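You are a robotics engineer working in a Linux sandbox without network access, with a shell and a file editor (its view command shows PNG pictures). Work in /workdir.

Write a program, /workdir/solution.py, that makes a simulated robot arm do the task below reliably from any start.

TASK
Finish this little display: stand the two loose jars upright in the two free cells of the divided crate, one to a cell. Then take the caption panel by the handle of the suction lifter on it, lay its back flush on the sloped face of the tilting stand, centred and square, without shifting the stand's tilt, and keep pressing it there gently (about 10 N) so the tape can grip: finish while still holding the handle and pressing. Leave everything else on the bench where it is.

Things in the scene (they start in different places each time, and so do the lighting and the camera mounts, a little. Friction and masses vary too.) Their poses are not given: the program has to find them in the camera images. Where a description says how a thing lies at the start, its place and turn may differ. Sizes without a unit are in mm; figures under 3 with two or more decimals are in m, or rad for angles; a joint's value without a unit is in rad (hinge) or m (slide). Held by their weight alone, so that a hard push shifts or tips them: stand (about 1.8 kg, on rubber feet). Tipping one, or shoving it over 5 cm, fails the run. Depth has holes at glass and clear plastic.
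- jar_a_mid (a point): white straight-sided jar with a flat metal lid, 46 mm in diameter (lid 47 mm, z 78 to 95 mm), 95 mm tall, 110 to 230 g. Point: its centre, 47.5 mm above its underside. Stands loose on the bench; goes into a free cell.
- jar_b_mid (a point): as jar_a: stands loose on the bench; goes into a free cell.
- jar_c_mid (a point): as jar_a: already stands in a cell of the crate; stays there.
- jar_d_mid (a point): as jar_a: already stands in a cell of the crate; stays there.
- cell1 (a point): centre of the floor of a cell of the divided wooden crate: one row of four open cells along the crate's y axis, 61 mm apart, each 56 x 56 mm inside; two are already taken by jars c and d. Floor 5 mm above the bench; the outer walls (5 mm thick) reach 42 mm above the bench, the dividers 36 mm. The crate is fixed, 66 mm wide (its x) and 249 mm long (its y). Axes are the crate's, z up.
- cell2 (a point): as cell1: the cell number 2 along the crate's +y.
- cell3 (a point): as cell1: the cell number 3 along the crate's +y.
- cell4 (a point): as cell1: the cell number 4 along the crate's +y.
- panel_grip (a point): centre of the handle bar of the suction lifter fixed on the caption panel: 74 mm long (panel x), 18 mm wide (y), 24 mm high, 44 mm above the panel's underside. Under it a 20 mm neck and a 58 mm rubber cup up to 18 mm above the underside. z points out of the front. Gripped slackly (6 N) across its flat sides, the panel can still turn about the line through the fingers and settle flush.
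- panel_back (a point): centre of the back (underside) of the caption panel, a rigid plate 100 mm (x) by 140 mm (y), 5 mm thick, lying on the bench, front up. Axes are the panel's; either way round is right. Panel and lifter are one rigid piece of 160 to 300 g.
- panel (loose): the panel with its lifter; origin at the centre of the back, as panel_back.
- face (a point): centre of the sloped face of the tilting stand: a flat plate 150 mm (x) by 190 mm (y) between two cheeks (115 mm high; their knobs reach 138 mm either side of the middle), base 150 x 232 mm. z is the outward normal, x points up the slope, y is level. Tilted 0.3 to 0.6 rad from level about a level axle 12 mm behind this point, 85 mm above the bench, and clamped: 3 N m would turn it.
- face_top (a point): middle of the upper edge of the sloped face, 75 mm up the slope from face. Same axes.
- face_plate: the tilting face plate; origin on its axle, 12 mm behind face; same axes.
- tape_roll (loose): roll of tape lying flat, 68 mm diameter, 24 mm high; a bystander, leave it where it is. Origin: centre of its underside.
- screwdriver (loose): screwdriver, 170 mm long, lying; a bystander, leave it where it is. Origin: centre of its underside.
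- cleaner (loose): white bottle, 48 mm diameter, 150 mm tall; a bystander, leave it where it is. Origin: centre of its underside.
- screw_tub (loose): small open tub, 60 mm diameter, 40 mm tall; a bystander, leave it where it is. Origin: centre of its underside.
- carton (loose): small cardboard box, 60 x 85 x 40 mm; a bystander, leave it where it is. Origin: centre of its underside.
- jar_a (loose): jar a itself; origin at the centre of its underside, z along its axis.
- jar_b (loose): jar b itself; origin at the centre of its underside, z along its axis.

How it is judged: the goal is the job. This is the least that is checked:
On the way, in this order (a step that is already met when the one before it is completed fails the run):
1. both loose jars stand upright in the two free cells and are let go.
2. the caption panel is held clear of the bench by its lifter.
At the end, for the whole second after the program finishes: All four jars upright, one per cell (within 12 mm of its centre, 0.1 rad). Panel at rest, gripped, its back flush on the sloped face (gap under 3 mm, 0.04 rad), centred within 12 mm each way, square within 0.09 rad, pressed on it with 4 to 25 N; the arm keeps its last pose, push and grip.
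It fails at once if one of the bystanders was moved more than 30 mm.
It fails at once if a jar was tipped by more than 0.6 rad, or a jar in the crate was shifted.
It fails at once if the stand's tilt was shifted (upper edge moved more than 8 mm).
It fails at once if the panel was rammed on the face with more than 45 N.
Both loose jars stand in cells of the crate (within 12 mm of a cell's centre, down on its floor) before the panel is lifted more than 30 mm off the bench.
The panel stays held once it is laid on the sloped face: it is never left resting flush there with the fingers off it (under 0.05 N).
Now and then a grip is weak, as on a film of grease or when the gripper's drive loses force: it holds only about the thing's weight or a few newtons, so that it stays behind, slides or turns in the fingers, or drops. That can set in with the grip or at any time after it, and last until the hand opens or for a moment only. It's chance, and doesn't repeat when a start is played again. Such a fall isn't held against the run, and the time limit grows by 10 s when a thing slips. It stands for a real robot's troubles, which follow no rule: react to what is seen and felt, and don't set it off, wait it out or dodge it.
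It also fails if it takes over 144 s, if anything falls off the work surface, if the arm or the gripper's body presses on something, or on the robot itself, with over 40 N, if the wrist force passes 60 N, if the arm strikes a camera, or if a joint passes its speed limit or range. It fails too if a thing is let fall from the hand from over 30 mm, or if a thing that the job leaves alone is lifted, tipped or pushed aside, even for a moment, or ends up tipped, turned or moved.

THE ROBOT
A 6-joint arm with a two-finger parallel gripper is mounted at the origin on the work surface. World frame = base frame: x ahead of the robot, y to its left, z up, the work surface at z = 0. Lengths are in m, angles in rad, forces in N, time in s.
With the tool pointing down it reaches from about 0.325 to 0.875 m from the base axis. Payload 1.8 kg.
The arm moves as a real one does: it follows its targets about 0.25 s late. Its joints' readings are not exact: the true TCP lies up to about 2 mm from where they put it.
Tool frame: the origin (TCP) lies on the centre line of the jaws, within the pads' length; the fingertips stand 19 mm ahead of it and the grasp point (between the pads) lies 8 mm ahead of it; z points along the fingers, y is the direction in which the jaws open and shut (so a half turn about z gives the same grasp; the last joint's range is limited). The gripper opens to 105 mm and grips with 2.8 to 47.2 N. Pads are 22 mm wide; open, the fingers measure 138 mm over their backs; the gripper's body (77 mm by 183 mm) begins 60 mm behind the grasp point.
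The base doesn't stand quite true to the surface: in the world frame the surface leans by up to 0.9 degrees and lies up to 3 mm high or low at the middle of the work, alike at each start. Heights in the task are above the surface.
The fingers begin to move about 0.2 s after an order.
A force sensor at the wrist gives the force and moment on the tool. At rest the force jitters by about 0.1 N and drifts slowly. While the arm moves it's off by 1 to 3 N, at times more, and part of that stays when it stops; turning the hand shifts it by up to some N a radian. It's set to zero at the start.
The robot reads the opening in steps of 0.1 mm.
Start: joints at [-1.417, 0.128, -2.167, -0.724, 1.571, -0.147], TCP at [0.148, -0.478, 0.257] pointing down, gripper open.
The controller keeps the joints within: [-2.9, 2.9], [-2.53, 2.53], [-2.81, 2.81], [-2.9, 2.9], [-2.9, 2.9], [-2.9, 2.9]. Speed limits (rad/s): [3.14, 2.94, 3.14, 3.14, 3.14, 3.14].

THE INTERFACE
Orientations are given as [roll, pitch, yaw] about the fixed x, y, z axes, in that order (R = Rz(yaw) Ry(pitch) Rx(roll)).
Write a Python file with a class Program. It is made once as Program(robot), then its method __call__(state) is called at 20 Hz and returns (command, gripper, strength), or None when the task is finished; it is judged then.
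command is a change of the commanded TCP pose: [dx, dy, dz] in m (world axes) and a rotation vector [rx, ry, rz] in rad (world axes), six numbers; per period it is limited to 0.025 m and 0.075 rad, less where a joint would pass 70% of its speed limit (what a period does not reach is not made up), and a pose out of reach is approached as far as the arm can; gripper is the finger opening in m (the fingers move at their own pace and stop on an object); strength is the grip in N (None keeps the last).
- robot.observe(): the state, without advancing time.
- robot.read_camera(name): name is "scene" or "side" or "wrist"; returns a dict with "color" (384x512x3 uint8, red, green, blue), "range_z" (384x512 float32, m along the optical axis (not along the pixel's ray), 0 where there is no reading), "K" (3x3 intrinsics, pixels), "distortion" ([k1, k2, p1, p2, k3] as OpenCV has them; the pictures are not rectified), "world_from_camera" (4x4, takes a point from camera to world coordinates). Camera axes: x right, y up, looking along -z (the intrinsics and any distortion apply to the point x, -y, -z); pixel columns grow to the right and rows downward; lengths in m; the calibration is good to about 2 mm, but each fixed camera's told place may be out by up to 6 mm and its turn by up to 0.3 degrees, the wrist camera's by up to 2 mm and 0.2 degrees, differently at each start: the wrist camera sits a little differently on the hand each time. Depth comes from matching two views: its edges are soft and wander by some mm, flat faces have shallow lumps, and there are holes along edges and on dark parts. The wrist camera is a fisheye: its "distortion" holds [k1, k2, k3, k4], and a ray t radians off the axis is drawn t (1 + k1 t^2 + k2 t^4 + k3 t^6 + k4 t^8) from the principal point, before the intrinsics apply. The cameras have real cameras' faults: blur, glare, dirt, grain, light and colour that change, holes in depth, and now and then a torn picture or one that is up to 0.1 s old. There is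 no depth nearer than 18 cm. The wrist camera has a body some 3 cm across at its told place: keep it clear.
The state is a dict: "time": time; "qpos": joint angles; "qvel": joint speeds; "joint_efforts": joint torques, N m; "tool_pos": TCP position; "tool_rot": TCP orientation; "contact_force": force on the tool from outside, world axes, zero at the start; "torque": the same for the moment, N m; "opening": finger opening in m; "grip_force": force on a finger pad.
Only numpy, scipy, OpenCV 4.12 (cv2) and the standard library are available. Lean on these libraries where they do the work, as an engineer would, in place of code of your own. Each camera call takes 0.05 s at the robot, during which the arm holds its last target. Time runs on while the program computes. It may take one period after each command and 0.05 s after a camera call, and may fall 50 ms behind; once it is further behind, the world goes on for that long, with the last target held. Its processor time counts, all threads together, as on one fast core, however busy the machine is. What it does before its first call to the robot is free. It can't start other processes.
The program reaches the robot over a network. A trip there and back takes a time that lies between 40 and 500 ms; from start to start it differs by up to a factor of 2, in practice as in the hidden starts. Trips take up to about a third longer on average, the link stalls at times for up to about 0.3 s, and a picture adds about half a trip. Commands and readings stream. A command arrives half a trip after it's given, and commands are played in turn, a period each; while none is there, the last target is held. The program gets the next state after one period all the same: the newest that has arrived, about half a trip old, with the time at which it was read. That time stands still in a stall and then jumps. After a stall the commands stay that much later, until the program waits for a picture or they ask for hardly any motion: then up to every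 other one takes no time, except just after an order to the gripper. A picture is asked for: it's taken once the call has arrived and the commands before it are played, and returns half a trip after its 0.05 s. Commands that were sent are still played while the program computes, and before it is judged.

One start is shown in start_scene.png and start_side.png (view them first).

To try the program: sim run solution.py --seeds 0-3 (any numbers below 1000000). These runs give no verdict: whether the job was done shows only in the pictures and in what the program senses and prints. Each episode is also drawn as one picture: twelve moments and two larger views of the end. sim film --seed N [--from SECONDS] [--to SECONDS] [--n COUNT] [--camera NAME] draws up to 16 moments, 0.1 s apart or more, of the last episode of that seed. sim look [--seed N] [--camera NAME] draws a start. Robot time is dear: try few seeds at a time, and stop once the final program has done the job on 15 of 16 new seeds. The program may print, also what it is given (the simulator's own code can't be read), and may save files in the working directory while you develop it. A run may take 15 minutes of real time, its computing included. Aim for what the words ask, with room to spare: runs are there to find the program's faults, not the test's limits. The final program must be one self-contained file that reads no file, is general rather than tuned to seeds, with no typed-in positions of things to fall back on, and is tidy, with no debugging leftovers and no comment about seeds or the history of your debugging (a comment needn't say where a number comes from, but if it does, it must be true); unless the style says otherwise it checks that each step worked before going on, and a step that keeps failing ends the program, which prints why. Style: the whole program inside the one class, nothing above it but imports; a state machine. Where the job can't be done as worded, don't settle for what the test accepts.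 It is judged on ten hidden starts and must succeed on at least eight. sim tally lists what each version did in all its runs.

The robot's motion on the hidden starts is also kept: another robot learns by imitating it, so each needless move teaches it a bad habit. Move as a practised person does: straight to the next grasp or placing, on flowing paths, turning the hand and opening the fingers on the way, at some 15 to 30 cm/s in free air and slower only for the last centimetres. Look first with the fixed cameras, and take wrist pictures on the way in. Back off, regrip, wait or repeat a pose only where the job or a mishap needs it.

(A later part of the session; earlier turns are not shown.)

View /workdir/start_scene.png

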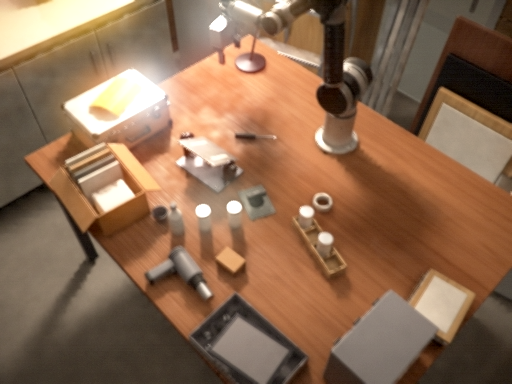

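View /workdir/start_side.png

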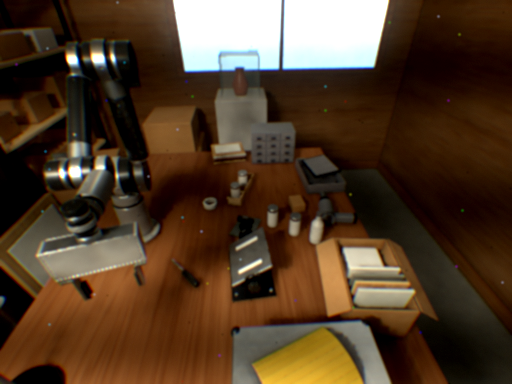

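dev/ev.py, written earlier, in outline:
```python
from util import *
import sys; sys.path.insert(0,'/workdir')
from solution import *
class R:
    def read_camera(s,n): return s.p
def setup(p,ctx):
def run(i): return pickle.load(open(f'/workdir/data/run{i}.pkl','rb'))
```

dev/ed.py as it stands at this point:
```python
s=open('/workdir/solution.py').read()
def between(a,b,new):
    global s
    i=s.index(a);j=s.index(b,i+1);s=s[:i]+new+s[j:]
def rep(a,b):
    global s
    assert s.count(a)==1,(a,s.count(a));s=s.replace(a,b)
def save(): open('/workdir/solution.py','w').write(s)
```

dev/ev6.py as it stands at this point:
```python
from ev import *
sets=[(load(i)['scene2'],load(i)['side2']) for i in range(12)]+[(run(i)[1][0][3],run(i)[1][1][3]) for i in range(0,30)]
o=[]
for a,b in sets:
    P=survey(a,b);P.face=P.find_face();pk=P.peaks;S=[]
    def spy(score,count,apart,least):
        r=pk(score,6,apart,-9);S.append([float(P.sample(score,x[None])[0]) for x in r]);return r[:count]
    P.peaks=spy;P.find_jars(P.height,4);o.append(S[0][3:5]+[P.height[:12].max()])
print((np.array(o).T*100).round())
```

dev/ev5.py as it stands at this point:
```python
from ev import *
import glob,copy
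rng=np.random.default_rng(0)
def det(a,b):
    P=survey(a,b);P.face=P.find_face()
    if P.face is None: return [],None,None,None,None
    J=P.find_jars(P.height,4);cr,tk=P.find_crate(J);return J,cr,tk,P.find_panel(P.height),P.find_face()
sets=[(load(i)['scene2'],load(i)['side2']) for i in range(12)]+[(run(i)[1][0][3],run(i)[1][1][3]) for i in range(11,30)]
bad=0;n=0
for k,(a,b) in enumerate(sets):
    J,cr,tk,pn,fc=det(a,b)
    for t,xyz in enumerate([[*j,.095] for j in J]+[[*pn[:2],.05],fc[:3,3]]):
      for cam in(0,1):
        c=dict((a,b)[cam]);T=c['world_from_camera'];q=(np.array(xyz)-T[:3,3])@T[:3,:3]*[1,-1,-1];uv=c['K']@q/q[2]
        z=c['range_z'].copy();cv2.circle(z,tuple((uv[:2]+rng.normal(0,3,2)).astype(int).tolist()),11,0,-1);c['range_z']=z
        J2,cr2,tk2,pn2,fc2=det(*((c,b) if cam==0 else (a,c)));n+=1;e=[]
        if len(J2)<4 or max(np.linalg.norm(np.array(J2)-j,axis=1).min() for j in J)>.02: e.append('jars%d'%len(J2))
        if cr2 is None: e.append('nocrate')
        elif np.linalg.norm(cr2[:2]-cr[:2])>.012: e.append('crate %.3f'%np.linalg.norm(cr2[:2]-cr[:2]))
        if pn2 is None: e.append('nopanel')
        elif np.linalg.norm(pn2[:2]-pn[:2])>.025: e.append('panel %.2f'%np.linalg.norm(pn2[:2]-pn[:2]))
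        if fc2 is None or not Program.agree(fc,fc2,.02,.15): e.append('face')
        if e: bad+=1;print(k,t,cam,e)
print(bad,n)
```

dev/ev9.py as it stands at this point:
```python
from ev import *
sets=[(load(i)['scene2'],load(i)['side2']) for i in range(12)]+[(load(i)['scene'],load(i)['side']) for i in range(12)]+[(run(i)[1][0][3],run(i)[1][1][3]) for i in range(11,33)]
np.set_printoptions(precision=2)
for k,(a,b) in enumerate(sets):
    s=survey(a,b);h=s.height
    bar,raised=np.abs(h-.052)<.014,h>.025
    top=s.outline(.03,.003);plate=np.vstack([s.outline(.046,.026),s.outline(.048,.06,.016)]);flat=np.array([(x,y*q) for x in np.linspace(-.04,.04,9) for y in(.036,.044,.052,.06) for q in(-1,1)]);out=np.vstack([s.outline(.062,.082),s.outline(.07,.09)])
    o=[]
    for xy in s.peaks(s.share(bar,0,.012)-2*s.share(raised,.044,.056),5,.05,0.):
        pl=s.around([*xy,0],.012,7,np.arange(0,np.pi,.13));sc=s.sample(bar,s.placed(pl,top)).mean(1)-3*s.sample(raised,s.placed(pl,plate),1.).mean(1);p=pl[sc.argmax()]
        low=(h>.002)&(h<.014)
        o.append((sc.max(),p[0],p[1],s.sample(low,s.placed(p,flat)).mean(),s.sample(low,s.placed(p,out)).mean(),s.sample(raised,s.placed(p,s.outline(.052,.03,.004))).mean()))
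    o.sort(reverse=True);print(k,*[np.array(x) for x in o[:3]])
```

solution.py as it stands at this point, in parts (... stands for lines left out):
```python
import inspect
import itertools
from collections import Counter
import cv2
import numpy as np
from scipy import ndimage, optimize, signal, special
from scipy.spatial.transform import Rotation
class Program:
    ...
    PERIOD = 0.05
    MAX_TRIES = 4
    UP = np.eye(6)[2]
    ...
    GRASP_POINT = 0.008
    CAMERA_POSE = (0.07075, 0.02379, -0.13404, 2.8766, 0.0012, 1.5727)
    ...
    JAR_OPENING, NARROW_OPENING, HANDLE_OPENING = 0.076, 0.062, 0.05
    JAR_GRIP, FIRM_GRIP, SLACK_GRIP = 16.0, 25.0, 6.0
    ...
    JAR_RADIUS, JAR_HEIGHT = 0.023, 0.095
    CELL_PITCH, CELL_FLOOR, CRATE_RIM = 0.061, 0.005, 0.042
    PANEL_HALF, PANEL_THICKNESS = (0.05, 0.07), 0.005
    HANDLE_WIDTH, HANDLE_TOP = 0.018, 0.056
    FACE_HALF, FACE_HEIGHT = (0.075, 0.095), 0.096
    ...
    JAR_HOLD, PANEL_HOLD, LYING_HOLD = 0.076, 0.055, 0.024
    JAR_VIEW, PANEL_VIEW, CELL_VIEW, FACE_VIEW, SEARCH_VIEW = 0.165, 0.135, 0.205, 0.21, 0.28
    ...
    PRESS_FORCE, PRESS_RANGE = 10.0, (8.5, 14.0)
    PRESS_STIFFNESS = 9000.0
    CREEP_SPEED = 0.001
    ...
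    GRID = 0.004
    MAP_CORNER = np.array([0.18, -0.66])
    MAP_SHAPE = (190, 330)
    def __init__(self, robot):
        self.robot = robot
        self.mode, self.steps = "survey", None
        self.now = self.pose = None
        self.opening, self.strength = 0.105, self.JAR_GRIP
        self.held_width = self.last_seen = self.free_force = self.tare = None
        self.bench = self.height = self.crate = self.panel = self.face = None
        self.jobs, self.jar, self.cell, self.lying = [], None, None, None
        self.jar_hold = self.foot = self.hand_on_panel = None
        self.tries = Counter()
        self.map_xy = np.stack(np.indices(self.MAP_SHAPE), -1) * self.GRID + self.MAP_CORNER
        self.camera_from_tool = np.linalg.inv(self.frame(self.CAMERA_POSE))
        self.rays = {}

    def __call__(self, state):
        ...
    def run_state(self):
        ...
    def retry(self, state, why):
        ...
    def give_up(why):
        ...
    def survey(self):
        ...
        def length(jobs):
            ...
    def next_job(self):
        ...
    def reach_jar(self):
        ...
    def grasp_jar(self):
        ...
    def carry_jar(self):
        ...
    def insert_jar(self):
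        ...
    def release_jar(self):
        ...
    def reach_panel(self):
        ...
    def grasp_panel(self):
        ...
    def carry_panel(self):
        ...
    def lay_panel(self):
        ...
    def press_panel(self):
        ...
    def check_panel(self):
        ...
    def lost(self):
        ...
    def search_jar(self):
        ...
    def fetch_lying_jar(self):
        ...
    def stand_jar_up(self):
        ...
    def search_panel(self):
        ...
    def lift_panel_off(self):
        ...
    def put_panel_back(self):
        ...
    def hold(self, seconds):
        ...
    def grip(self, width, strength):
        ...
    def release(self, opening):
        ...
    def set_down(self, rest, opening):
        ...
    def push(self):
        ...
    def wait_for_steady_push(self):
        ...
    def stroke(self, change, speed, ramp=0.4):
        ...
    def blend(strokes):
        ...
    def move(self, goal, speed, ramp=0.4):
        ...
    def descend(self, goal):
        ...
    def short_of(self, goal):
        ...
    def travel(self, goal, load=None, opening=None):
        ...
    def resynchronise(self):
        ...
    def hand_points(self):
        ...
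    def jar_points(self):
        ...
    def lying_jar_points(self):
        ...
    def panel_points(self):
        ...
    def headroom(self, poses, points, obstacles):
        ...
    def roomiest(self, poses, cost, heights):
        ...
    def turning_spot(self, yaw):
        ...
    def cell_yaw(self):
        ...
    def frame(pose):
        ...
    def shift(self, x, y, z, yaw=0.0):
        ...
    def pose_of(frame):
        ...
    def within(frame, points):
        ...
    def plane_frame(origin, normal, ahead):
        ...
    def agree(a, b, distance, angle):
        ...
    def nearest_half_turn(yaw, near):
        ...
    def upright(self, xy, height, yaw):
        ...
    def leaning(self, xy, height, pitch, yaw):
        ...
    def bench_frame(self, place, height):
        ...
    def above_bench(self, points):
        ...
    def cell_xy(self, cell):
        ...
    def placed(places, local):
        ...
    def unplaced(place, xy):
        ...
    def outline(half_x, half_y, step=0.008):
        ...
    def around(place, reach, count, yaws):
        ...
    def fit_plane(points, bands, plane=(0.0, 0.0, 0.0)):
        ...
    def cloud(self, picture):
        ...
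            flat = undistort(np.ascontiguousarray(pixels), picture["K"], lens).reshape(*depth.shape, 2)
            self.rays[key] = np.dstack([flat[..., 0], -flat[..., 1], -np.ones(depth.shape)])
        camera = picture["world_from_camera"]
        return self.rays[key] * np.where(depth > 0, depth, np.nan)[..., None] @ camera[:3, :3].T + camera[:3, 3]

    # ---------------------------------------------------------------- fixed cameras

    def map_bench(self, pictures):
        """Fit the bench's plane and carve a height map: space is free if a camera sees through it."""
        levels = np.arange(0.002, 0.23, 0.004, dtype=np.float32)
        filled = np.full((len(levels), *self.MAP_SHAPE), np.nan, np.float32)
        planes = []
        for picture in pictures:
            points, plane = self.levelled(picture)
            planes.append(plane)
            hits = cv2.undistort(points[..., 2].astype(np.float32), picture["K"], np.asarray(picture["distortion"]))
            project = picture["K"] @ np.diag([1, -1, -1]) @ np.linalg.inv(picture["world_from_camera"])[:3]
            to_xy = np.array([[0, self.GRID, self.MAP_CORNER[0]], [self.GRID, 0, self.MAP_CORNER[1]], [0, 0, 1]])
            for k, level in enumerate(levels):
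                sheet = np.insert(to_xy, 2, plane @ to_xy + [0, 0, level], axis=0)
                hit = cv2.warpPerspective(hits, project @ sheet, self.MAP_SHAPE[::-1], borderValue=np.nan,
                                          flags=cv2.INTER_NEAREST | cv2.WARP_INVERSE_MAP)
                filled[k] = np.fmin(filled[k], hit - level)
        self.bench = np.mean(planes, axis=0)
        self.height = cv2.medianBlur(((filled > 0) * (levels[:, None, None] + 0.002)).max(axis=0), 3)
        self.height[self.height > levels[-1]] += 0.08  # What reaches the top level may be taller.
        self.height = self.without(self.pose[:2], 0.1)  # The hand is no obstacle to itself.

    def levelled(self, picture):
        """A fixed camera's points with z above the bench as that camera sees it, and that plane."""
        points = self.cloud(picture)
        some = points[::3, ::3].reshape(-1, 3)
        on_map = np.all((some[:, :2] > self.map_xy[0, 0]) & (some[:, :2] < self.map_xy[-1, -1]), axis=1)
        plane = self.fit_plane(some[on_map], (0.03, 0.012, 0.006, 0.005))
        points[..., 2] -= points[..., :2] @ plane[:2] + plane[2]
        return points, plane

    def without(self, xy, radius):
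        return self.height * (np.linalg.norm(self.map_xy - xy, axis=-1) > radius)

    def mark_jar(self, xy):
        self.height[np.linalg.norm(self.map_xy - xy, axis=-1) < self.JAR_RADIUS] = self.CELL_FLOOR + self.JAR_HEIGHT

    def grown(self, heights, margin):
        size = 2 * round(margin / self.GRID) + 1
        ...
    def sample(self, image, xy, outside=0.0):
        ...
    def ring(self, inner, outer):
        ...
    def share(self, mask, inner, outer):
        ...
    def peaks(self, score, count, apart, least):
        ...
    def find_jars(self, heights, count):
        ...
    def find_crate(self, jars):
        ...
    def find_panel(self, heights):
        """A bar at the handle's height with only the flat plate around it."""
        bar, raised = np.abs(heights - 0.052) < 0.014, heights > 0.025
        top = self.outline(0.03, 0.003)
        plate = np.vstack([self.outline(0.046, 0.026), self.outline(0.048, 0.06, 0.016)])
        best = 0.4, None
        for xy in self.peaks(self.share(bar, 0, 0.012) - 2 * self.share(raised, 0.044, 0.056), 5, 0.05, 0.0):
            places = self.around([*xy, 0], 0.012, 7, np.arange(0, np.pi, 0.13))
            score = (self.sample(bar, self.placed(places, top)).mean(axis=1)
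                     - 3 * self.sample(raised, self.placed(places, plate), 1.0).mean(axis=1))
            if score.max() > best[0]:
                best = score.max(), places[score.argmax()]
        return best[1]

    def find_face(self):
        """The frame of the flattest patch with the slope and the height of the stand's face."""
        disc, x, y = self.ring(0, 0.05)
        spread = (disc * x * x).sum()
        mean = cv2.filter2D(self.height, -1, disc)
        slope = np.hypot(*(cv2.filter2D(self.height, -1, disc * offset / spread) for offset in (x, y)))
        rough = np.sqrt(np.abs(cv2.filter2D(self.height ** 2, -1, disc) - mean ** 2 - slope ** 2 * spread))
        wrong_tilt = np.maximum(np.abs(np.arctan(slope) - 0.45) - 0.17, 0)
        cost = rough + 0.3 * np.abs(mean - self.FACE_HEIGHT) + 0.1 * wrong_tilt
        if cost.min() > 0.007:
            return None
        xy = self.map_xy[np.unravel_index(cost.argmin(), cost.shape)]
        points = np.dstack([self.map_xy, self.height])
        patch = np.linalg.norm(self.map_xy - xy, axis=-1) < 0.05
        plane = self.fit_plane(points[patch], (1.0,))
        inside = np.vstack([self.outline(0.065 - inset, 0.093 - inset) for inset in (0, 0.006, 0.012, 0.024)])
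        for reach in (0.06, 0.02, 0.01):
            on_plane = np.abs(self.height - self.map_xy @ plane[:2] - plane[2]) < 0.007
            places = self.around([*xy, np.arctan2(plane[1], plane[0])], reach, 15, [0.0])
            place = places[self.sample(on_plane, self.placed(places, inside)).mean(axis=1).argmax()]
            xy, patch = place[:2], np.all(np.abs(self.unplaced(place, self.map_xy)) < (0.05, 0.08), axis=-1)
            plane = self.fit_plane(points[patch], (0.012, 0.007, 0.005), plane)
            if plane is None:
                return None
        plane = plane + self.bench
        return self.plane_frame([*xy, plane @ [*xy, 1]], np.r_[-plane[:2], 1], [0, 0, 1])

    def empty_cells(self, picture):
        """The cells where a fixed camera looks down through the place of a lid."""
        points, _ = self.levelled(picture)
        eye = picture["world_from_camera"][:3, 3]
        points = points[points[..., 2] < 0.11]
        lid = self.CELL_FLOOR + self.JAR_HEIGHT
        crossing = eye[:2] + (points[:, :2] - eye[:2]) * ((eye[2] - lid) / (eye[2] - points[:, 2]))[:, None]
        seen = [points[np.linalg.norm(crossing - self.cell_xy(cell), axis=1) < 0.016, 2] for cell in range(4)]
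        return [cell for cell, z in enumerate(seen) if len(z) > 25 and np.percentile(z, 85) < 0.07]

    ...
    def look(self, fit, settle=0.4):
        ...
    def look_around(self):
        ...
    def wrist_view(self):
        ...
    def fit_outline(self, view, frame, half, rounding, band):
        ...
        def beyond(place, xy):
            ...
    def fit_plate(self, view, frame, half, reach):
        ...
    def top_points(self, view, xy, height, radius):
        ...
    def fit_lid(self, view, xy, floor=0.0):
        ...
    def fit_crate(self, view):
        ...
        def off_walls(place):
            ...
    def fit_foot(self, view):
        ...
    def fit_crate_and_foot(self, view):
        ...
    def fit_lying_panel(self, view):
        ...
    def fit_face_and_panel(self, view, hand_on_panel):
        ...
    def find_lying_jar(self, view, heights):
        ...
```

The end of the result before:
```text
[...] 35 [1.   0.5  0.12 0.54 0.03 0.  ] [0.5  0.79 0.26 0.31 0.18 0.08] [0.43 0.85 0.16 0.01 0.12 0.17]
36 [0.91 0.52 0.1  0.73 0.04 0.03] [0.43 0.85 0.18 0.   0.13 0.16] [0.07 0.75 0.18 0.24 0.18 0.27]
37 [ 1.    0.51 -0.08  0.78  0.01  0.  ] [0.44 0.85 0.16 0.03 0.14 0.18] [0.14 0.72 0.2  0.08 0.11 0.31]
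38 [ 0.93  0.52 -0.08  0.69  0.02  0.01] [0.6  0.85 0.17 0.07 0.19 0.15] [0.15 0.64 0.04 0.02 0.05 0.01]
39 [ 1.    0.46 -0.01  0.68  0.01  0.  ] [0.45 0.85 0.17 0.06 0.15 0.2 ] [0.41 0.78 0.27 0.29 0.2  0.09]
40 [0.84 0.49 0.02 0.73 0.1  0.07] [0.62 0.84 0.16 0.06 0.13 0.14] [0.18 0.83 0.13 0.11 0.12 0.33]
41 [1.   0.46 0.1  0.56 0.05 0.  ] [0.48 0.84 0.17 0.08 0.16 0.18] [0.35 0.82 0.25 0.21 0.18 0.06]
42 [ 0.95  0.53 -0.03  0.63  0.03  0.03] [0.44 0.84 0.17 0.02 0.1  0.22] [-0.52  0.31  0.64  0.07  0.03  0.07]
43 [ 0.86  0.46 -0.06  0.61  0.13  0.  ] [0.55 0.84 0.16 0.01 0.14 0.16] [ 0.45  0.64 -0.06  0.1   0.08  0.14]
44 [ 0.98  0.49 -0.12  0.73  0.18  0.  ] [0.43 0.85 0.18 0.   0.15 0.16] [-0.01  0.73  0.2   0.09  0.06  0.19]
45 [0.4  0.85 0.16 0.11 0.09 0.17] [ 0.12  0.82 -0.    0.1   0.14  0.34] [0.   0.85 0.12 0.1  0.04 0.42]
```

```bash
cd /workdir/dev; cat > v10.py <<'E'
from ev import *
log,pics=run(32);a,b=pics[0][3],pics[1][3];s=survey(a,b);print(pics[-1][4]['panel']*1000)
cm=lambda h:cv2.resize(cv2.applyColorMap(np.clip(h/.1*255,0,255).astype('u1'),cv2.COLORMAP_TURBO),(660,384),interpolation=0)
r=[np.hstack([cm(s.height),cm(survey(a,a).height),cm(survey(b,b).height)])]
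ims=[]
for p in(a,b):
    P,_=s.levelled(p);h=cv2.applyColorMap(np.clip(np.nan_to_num(P[...,2])/.1*230+20,0,255).astype('u1'),cv2.COLORMAP_TURBO);h[p['range_z']==0]=0;ims+=[p['color'][...,::-1],h]
r.append(cv2.resize(np.hstack(ims),(1980,384)));cv2.imwrite('/workdir/pics/w.png',np.vstack(r))
E
python3 v10.py
```

View /workdir/pics/w.png

```text
[ 444.2  -96.8 2824.1]
```

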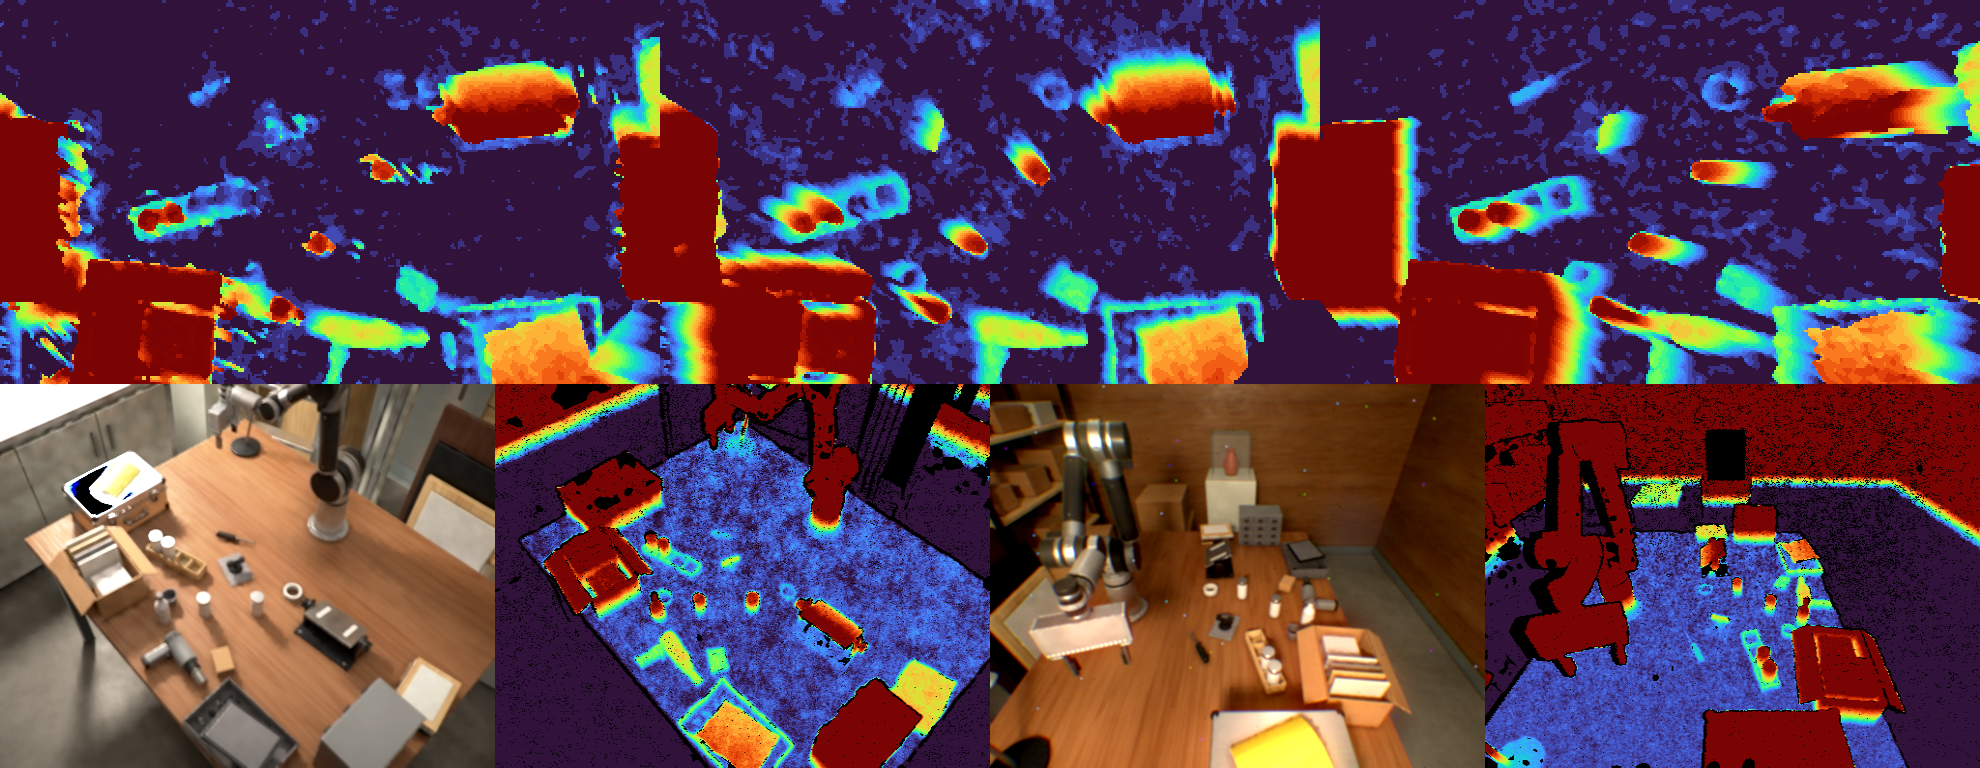

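```bash
cd /workdir/dev; cp ../solution.py old.py; python3 - <<'E'
from ed import *
between('    def map_bench','    def levelled','''    def map_bench(self, pictures):
        """Fit the bench's plane and carve a height map: space is free if either camera sees through it.

        The two cameras' told places disagree, so each is first moved half the way to the other.
        """
        views = [(picture, *self.levelled(picture)) for picture in pictures]
        levels = np.arange(0.022, 0.14, 0.008)
        first, second = (np.abs(self.sink_depth(*view, levels, np.zeros(2))) < 0.005 for view in views)
        reach = 8
        overlap = sum(cv2.matchTemplate(np.pad(b, reach).astype(np.float32), a.astype(np.float32), cv2.TM_CCORR)
                      for a, b in zip(first, second))
        offset = (np.array(np.unravel_index(overlap.argmax(), overlap.shape)) - reach) * self.GRID
        levels = np.arange(0.002, 0.23, 0.004, dtype=np.float32)
        filled = np.fmin(self.sink_depth(*views[0], levels, -offset / 2),
                         self.sink_depth(*views[1], levels, offset / 2)) > 0
        self.bench = np.mean([plane for _, _, plane in views], axis=0)
        self.scene_offset = -offset / 2
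        self.height = cv2.medianBlur((filled * (levels[:, None, None] + 0.002)).max(axis=0), 3)
        self.height[self.height > levels[-1]] += 0.08  # What reaches the top level may be taller.
        self.height = self.without(self.pose[:2], 0.1)  # The hand is no obstacle to itself.

    def sink_depth(self, picture, points, plane, levels, offset):
        """For each level and map cell, how far above it the camera's ray through it ends."""
        hits = cv2.undistort(points[..., 2].astype(np.float32), picture["K"], np.asarray(picture["distortion"]))
        project = picture["K"] @ np.diag([1, -1, -1]) @ np.linalg.inv(picture["world_from_camera"])[:3]
        x, y = self.MAP_CORNER + offset
        to_xy = np.array([[0, self.GRID, x], [self.GRID, 0, y], [0, 0, 1]])
        sheets = [np.insert(to_xy, 2, plane @ to_xy + [0, 0, level], axis=0) for level in levels]
        return np.array([cv2.warpPerspective(hits, project @ sheet, self.MAP_SHAPE[::-1], borderValue=np.nan,
                                             flags=cv2.INTER_NEAREST | cv2.WARP_INVERSE_MAP) - level
                         for sheet, level in zip(sheets, levels)])

'''.replace('sink_depth','cover'))
rep('''        self.bench = self.height = self.crate''','''        self.bench = self.height = self.scene_offset = self.crate''')
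rep('''        seen = [points[np.linalg.norm(crossing - self.cell_xy(cell), axis=1) < 0.016, 2] for cell in range(4)]
''','''        centres = self.cell_xy(np.arange(4)) + self.scene_offset
        seen = [points[np.linalg.norm(crossing - centre, axis=1) < 0.016, 2] for centre in centres]
''')
rep("The cells where a fixed camera looks","The cells where the scene camera looks")
between('        """A bar at the handle','    def find_face','''        """A bar at the handle's height with the thin plate, and nothing taller, around it."""
        bar, thin, raised = np.abs(heights - 0.052) < 0.014, np.abs(heights - 0.008) < 0.006, heights > 0.025
        top = self.outline(0.03, 0.003)
        plate = np.array([*itertools.product(np.linspace(-0.04, 0.04, 7), (-0.06, -0.048, -0.036, 0.036, 0.048, 0.06))])
        clear = np.vstack([self.outline(0.046, 0.026), self.outline(0.048, 0.06, 0.016)])
        best = 0.75, None
        for xy in self.peaks(self.share(bar, 0, 0.012) - 2 * self.share(raised, 0.044, 0.056), 6, 0.05, 0.0):
            places = self.around([*xy, 0], 0.012, 7, np.arange(0, np.pi, 0.13))
            score = (self.sample(bar, self.placed(places, top)).mean(axis=1)
                     + self.sample(thin, self.placed(places, plate)).mean(axis=1)
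                     - 3 * self.sample(raised, self.placed(places, clear), 1.0).mean(axis=1))
            if score.max() > best[0]:
                best = score.max(), places[score.argmax()]
        return best[1]

''')
save()
E
cat > ev10.py <<'E'
from ev import *
import old,time,glob
cv2.setNumThreads(1)
for i in [*range(7,16),17,23,*range(25,33)]:
    log,pics=run(i);c=pics[-1][4];o=[]
    for C in(old.Program,Program):
        P=C(None);P.pose=np.array([.148,-.478,.257,np.pi,0,-1.27]);t=time.time();P.map_bench([pics[0][3],pics[1][3]]);t=time.time()-t
        P.face=P.find_face();pn=P.find_panel(P.height);J=P.find_jars(P.height,4);cr,_=P.find_crate(J);d=np.linalg.inv(P.face)@c['face']
        o.append('pan %4.0f yaw %4.0f cr %4.1f face %4.1f/%3.0f'%(np.linalg.norm(pn[:2]-c['panel'][:2])*1000,(P.nearest_half_turn(pn[2],c['panel'][2])-c['panel'][2])*1000,np.linalg.norm(cr[:2]-c['crate'][:2])*1000,np.linalg.norm(d[:3,3])*1000,Rotation.from_matrix(d[:3,:3]).magnitude()*1000))
    sc=[x for x in pics if x[0]=='scene'][-1];P.crate=c['crate'];P.bench=c['bench']
    print(i,*o,sep=' | ',end=' ');print(P.scene_offset*2000,round(t,2),P.empty_cells(sc[3]),P.empty_cells(pics[0][3]))
E
OMP_NUM_THREADS=1 python3 ev10.py; python3 ev6.py;  OMP_NUM_THREADS=1 python3 ev5.py; python3 ev9.py | awk '{print}' | cut -c1-90 | tail -24
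```

```text
7 | pan    8 yaw -181 cr 12.1 face  4.0/ 34 | pan   12 yaw -181 cr 11.9 face  5.6/ 33 [-0.  4.] 0.16 [] [2, 3]
8 | pan    4 yaw   66 cr  9.0 face  4.2/ 53 | pan    4 yaw  -64 cr  8.6 face  4.2/ 31 [12.  8.] 0.14 [] [1, 3]
9 | pan   10 yaw  117 cr  8.9 face  8.4/ 19 | pan    5 yaw  -13 cr 10.7 face  9.3/ 16 [-0.  4.] 0.13 [] [0, 1]
10 | pan   10 yaw   75 cr  9.8 face  8.9/ 11 | pan   12 yaw  -76 cr  7.1 face  8.2/ 14 [8. 4.] 0.15 [] [0, 2]
11 | pan    9 yaw -433 cr 11.3 face  2.1/ 21 | pan    3 yaw   87 cr  8.9 face  2.4/ 20 [-0. -4.] 0.14 [] [2, 3]
12 | pan    7 yaw  -60 cr 10.6 face  9.1/ 20 | pan   10 yaw   70 cr  9.9 face 10.6/ 25 [-4.  4.] 0.14 [] [0, 2]
13 | pan    4 yaw -151 cr  6.7 face  7.4/  9 | pan    6 yaw -151 cr  6.1 face 11.0/ 14 [ 8. -0.] 0.14 [] [2, 3]
14 | pan    8 yaw   14 cr  4.2 face  5.3/ 24 | pan    6 yaw -116 cr  3.1 face  5.3/  6 [ 4. 16.] 0.16 [] [2, 3]
15 | pan   10 yaw   75 cr  9.8 face  9.5/ 12 | pan   12 yaw  -76 cr  7.1 face  8.8/ 12 [8. 4.] 0.16 [] [0, 2]
17 | pan    6 yaw  -76 cr  0.5 face  1.9/ 30 | pan    6 yaw  -76 cr  2.2 face  3.3/ 28 [8. 4.] 0.15 [] [0, 3]
23 | pan    4 yaw   51 cr  3.2 face  5.9/ 14 | pan    6 yaw -209 cr  5.1 face  6.0/ 15 [4. 4.] 0.14 [] [1, 2]
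25 | pan    1 yaw  -34 cr  9.0 face  8.6/ 49 | pan    3 yaw  -34 cr  6.5 face 10.7/ 36 [-0. 12.] 0.14 [] [0, 1]
26 | pan    5 yaw  106 cr  3.1 face  7.6/ 32 | pan    1 yaw  106 cr  4.6 face  3.5/ 22 [ 8. 12.] 0.14 [] [0, 1]
27 | pan    7 yaw  -76 cr 11.1 face  9.2/ 16 | pan    7 yaw  184 cr  9.1 face  9.5/ 20 [-4.  4.] 0.13 [] [0, 2]
28 | pan    7 yaw   -8 cr  8.7 face  8.8/ 22 | pan    7 yaw   -8 cr  9.6 face  6.1/ 27 [4. 4.] 0.14 [] [1, 3]
29 | pan    7 yaw  -70 cr  6.8 face 12.0/ 41 | pan    8 yaw  -70 cr  4.1 face  9.3/ 37 [4. 4.] 0.13 [] [1, 2]
30 | pan   14 yaw -319 cr 11.2 face 15.9/ 42 | pan   13 yaw -319 cr 10.9 face 14.0/ 37 [-4. -8.] 0.14 [] [1, 3]
31 | pan   60 yaw  403 cr  7.0 face  7.3/ 45 | pan   60 yaw  381 cr  8.4 face  8.2/ 36 [4. 8.] 0.14 [] [1, 3]
32 | pan  481 yaw -1394 cr  4.5 face  7.9/ 18 | pan    7 yaw  166 cr  1.2 face  9.2/ 10 [ 8. -8.] 0.13 [] [2, 3]
[[76. 77. 73. 79. 83. 80. 74. 81. 79. 76. 76. 75. 65. 77. 82. 79. 75. 77. 80. 77. 79. 73. 76. 73. 80. 78. 80. 76. 83. 78. 78. 83. 87. 72. 78. 87. 82. 68. 66. 90. 90. 76.]
 [26. 27. 34. 31. 52. 30. 40. 39. 30. 39. 38. 31. 42. 26. 31. 45. 37. 30. 27. 42. 31. 46. 31. 31. 41. 33. 27. 31. 36. 29. 29. 36. 34. 35. 29. 34. 35. 36. 44. 30. 31. 41.]
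 [ 2.  1.  1.  1.  2.  1. 31.  1.  1.  1.  2.  1.  1. 31.  1.  1. 31.  1.  1.  1.  1.  2.  1.  1.  1.  1. 31.  1.  1.  1.  1.  1.  1.  1.  1.  1.  1.  1.  1.  2.  1.  2.]]
4 2 0 ['crate 0.058']
5 5 1 ['face']
11 4 1 ['panel 0.03']
12 1 1 ['jars3']
13 3 1 ['jars4', 'nocrate']
16 0 1 ['jars3', 'crate 0.424']
28 2 0 ['crate 0.058']
7 372
22 [ 0.98  0.43 -0.05  0.76  0.17  0.02] [0.27 0.85 0.18 0.12 0.2  0.16] [-0.42  0.28  0.6
23 [ 0.96  0.52 -0.08  0.75  0.06  0.03] [0.36 0.84 0.16 0.01 0.12 0.26] [-0.59  0.91  0.0
24 [ 0.8   0.52 -0.08  0.82  0.04  0.02] [0.45 0.84 0.16 0.   0.09 0.21] [ 0.22  0.76 -0.1
25 [ 0.93  0.41 -0.12  0.79  0.09  0.  ] [0.4  0.84 0.16 0.04 0.1  0.21] [0.38 0.7  0.21 0
26 [ 0.93  0.53 -0.06  0.65  0.06  0.  ] [0.55 0.85 0.16 0.03 0.22 0.17] [0.38 0.79 0.25 0
27 [0.92 0.44 0.04 0.55 0.06 0.  ] [0.52 0.85 0.16 0.02 0.13 0.16] [0.16 0.74 0.18 0.24 0.
28 [0.87 0.44 0.   0.58 0.06 0.06] [0.59 0.84 0.16 0.   0.14 0.16] [-0.38  0.89  0.02  0.3
29 [ 0.68  0.58 -0.16  0.84  0.07  0.01] [ 0.54  0.56 -0.16  0.78  0.18  0.04] [0.43 0.85 
30 [0.91 0.5  0.12 0.5  0.02 0.  ] [0.53 0.85 0.16 0.01 0.1  0.16] [-0.03  0.69  0.16  0.0
31 [0.91 0.5  0.12 0.5  0.02 0.  ] [0.53 0.85 0.16 0.01 0.1  0.16] [-0.03  0.69  0.16  0.0
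32 [ 0.68  0.58 -0.16  0.84  0.07  0.01] [ 0.54  0.56 -0.16  0.78  0.18  0.04] [0.43 0.85 
33 [0.91 0.52 0.11 0.81 0.01 0.  ] [0.53 0.85 0.16 0.   0.16 0.16] [0.14 0.75 0.17 0.23 0.
34 [ 0.84  0.47 -0.08  0.53  0.13  0.07] [0.47 0.84 0.17 0.02 0.06 0.15] [ 0.24  0.76 -0.1
35 [0.91 0.5  0.12 0.5  0.02 0.  ] [0.53 0.85 0.16 0.01 0.1  0.16] [-0.03  0.69  0.16  0.0
36 [0.91 0.52 0.11 0.81 0.01 0.  ] [0.53 0.85 0.16 0.   0.16 0.16] [0.14 0.75 0.17 0.23 0.
37 [ 0.96  0.51 -0.08  0.77  0.03  0.  ] [0.4  0.85 0.17 0.04 0.13 0.15] [0.24 0.72 0.21 0
38 [ 0.68  0.52 -0.08  0.7   0.04  0.  ] [0.54 0.84 0.16 0.04 0.17 0.16] [0.39 0.64 0.04 0
39 [ 0.98  0.46 -0.01  0.74  0.04  0.  ] [0.52 0.85 0.16 0.02 0.14 0.17] [ 0.21  0.78 -0.1
40 [0.86 0.49 0.02 0.73 0.15 0.  ] [0.4  0.84 0.17 0.1  0.07 0.15] [0.21 0.63 0.28 0.18 0.
41 [1.   0.46 0.1  0.53 0.05 0.  ] [0.44 0.84 0.17 0.15 0.2  0.17] [0.29 0.8  0.25 0.28 0.
42 [ 0.88  0.53 -0.03  0.71  0.02  0.03] [0.46 0.84 0.17 0.   0.11 0.22] [-0.    0.72  0.1
43 [ 0.96  0.46 -0.06  0.69  0.09  0.  ] [0.52 0.84 0.16 0.   0.16 0.17] [0.39 0.8  0.25 0
44 [ 0.9   0.5  -0.12  0.66  0.25  0.  ] [0.54 0.85 0.16 0.01 0.21 0.17] [0.1  0.75 0.19 0
45 [ 0.49  0.44 -0.1   0.68  0.04  0.05] [0.41 0.85 0.17 0.06 0.1  0.16] [0.03 0.85 0.13 0
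```

```bash
cd /workdir/dev; cat > ev11.py <<'E'
from ev import *
import old
rng=np.random.default_rng(1)
def det(C,a,b):
    P=C(None);P.pose=np.array([.148,-.478,.257,np.pi,0,-1.27]);P.map_bench([a,b]);P.face=P.find_face()
    if P.face is None: return [],None,None,None
    J=P.find_jars(P.height,4);return J,P.find_crate(J)[0],P.find_panel(P.height),P.face
sets=[(load(i)['scene2'],load(i)['side2']) for i in range(12)]+[(run(i)[1][0][3],run(i)[1][1][3]) for i in [*range(11,18),20,*range(24,33)]]
res={0:[],1:[]};n=0
for k,(a,b) in enumerate(sets):
    J,cr,pn,fc=det(Program,a,b)
    for t in range(8):
        u=np.array([np.cos(t*np.pi/4),np.sin(t*np.pi/4),0])*.006;c=[];n+=1
        for p,s in((a,1),(b,-1)): q=dict(p);T=q['world_from_camera'].copy();T[:3,3]+=s*u;q['world_from_camera']=T;c.append(q)
        for w,C in enumerate((old.Program,Program)):
            J2,cr2,pn2,fc2=det(C,*c)
            if len(J2)<4 or max(np.linalg.norm(np.array(J2)-j,axis=1).min() for j in J)>.02: res[w].append((k,'jars'))
            if cr2 is None or np.linalg.norm(cr2[:2]-cr[:2])>.015: res[w].append((k,'crate'))
            if pn2 is None or np.linalg.norm(pn2[:2]-pn[:2])>.03: res[w].append((k,'panel'))
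            if fc2 is None or not Program.agree(fc,fc2,.02,.15): res[w].append((k,'face'))
print(n,res)
E
OMP_NUM_THREADS=1 python3 ev11.py
```

```text
232 {0: [(5, 'panel'), (5, 'face'), (5, 'panel'), (5, 'panel'), (5, 'panel'), (5, 'face'), (7, 'jars'), (8, 'face'), (11, 'jars'), (11, 'crate'), (12, 'jars'), (12, 'crate'), (12, 'jars'), (12, 'crate'), (13, 'crate'), (14, 'panel'), (21, 'panel'), (23, 'crate'), (25, 'jars'), (25, 'crate'), (26, 'jars'), (26, 'crate'), (28, 'panel'), (28, 'panel'), (28, 'jars'), (28, 'panel'), (28, 'panel'), (28, 'panel')], 1: []}
```

```bash
cd /workdir; awk 'length>120' solution.py; sim run solution.py --seeds 200-207 | grep -v drawn
```

```text
seed 200: ran (37.59 s, 0.29 s of it while the program computed)
  peaks (forces smoothed over 0.04 s; joint_speed as a share of its limit): {'wrist_N': 9.21, 'joint_speed': 0.47}
  printed:
    Done: the panel is pressed on the face with 10.0 N.
seed 201: ran (37.82 s, 0.25 s of it while the program computed)
  peaks (forces smoothed over 0.04 s; joint_speed as a share of its limit): {'wrist_N': 8.15, 'joint_speed': 0.46}
  printed:
    Done: the panel is pressed on the face with 9.5 N.
seed 202: ran (37.71 s, 0.27 s of it while the program computed)
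  peaks (forces smoothed over 0.04 s; joint_speed as a share of its limit): {'wrist_N': 8.3, 'joint_speed': 0.39}
  printed:
    Done: the panel is pressed on the face with 9.7 N.
seed 203: ran (37.33 s, 0.26 s of it while the program computed)
  peaks (forces smoothed over 0.04 s; joint_speed as a share of its limit): {'wrist_N': 10.23, 'joint_speed': 0.45}
  printed:
    Done: the panel is pressed on the face with 10.4 N.
seed 204: ran (36.98 s, 0.23 s of it while the program computed)
  peaks (forces smoothed over 0.04 s; joint_speed as a share of its limit): {'wrist_N': 11.95, 'joint_speed': 0.47}
  printed:
    Done: the panel is pressed on the face with 13.6 N.
seed 205: ran (48.54 s, 0.2 s of it while the program computed)
  peaks (forces smoothed over 0.04 s; joint_speed as a share of its limit): {'wrist_N': 14.33, 'joint_speed': 0.62}
  printed:
    39.6 s: the panel does not lie true on the face; trying again.
    Done: the panel is pressed on the face with 9.0 N.
seed 206: ran (37.77 s, 0.21 s of it while the program computed)
  peaks (forces smoothed over 0.04 s; joint_speed as a share of its limit): {'wrist_N': 8.14, 'joint_speed': 0.47}
  printed:
    Done: the panel is pressed on the face with 9.7 N.
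seed 207: ran (35.85 s, 0.26 s of it while the program computed)
  peaks (forces smoothed over 0.04 s; joint_speed as a share of its limit): {'wrist_N': 8.61, 'joint_speed': 0.52}
  printed:
    Done: the panel is pressed on the face with 9.8 N.
8 run
```

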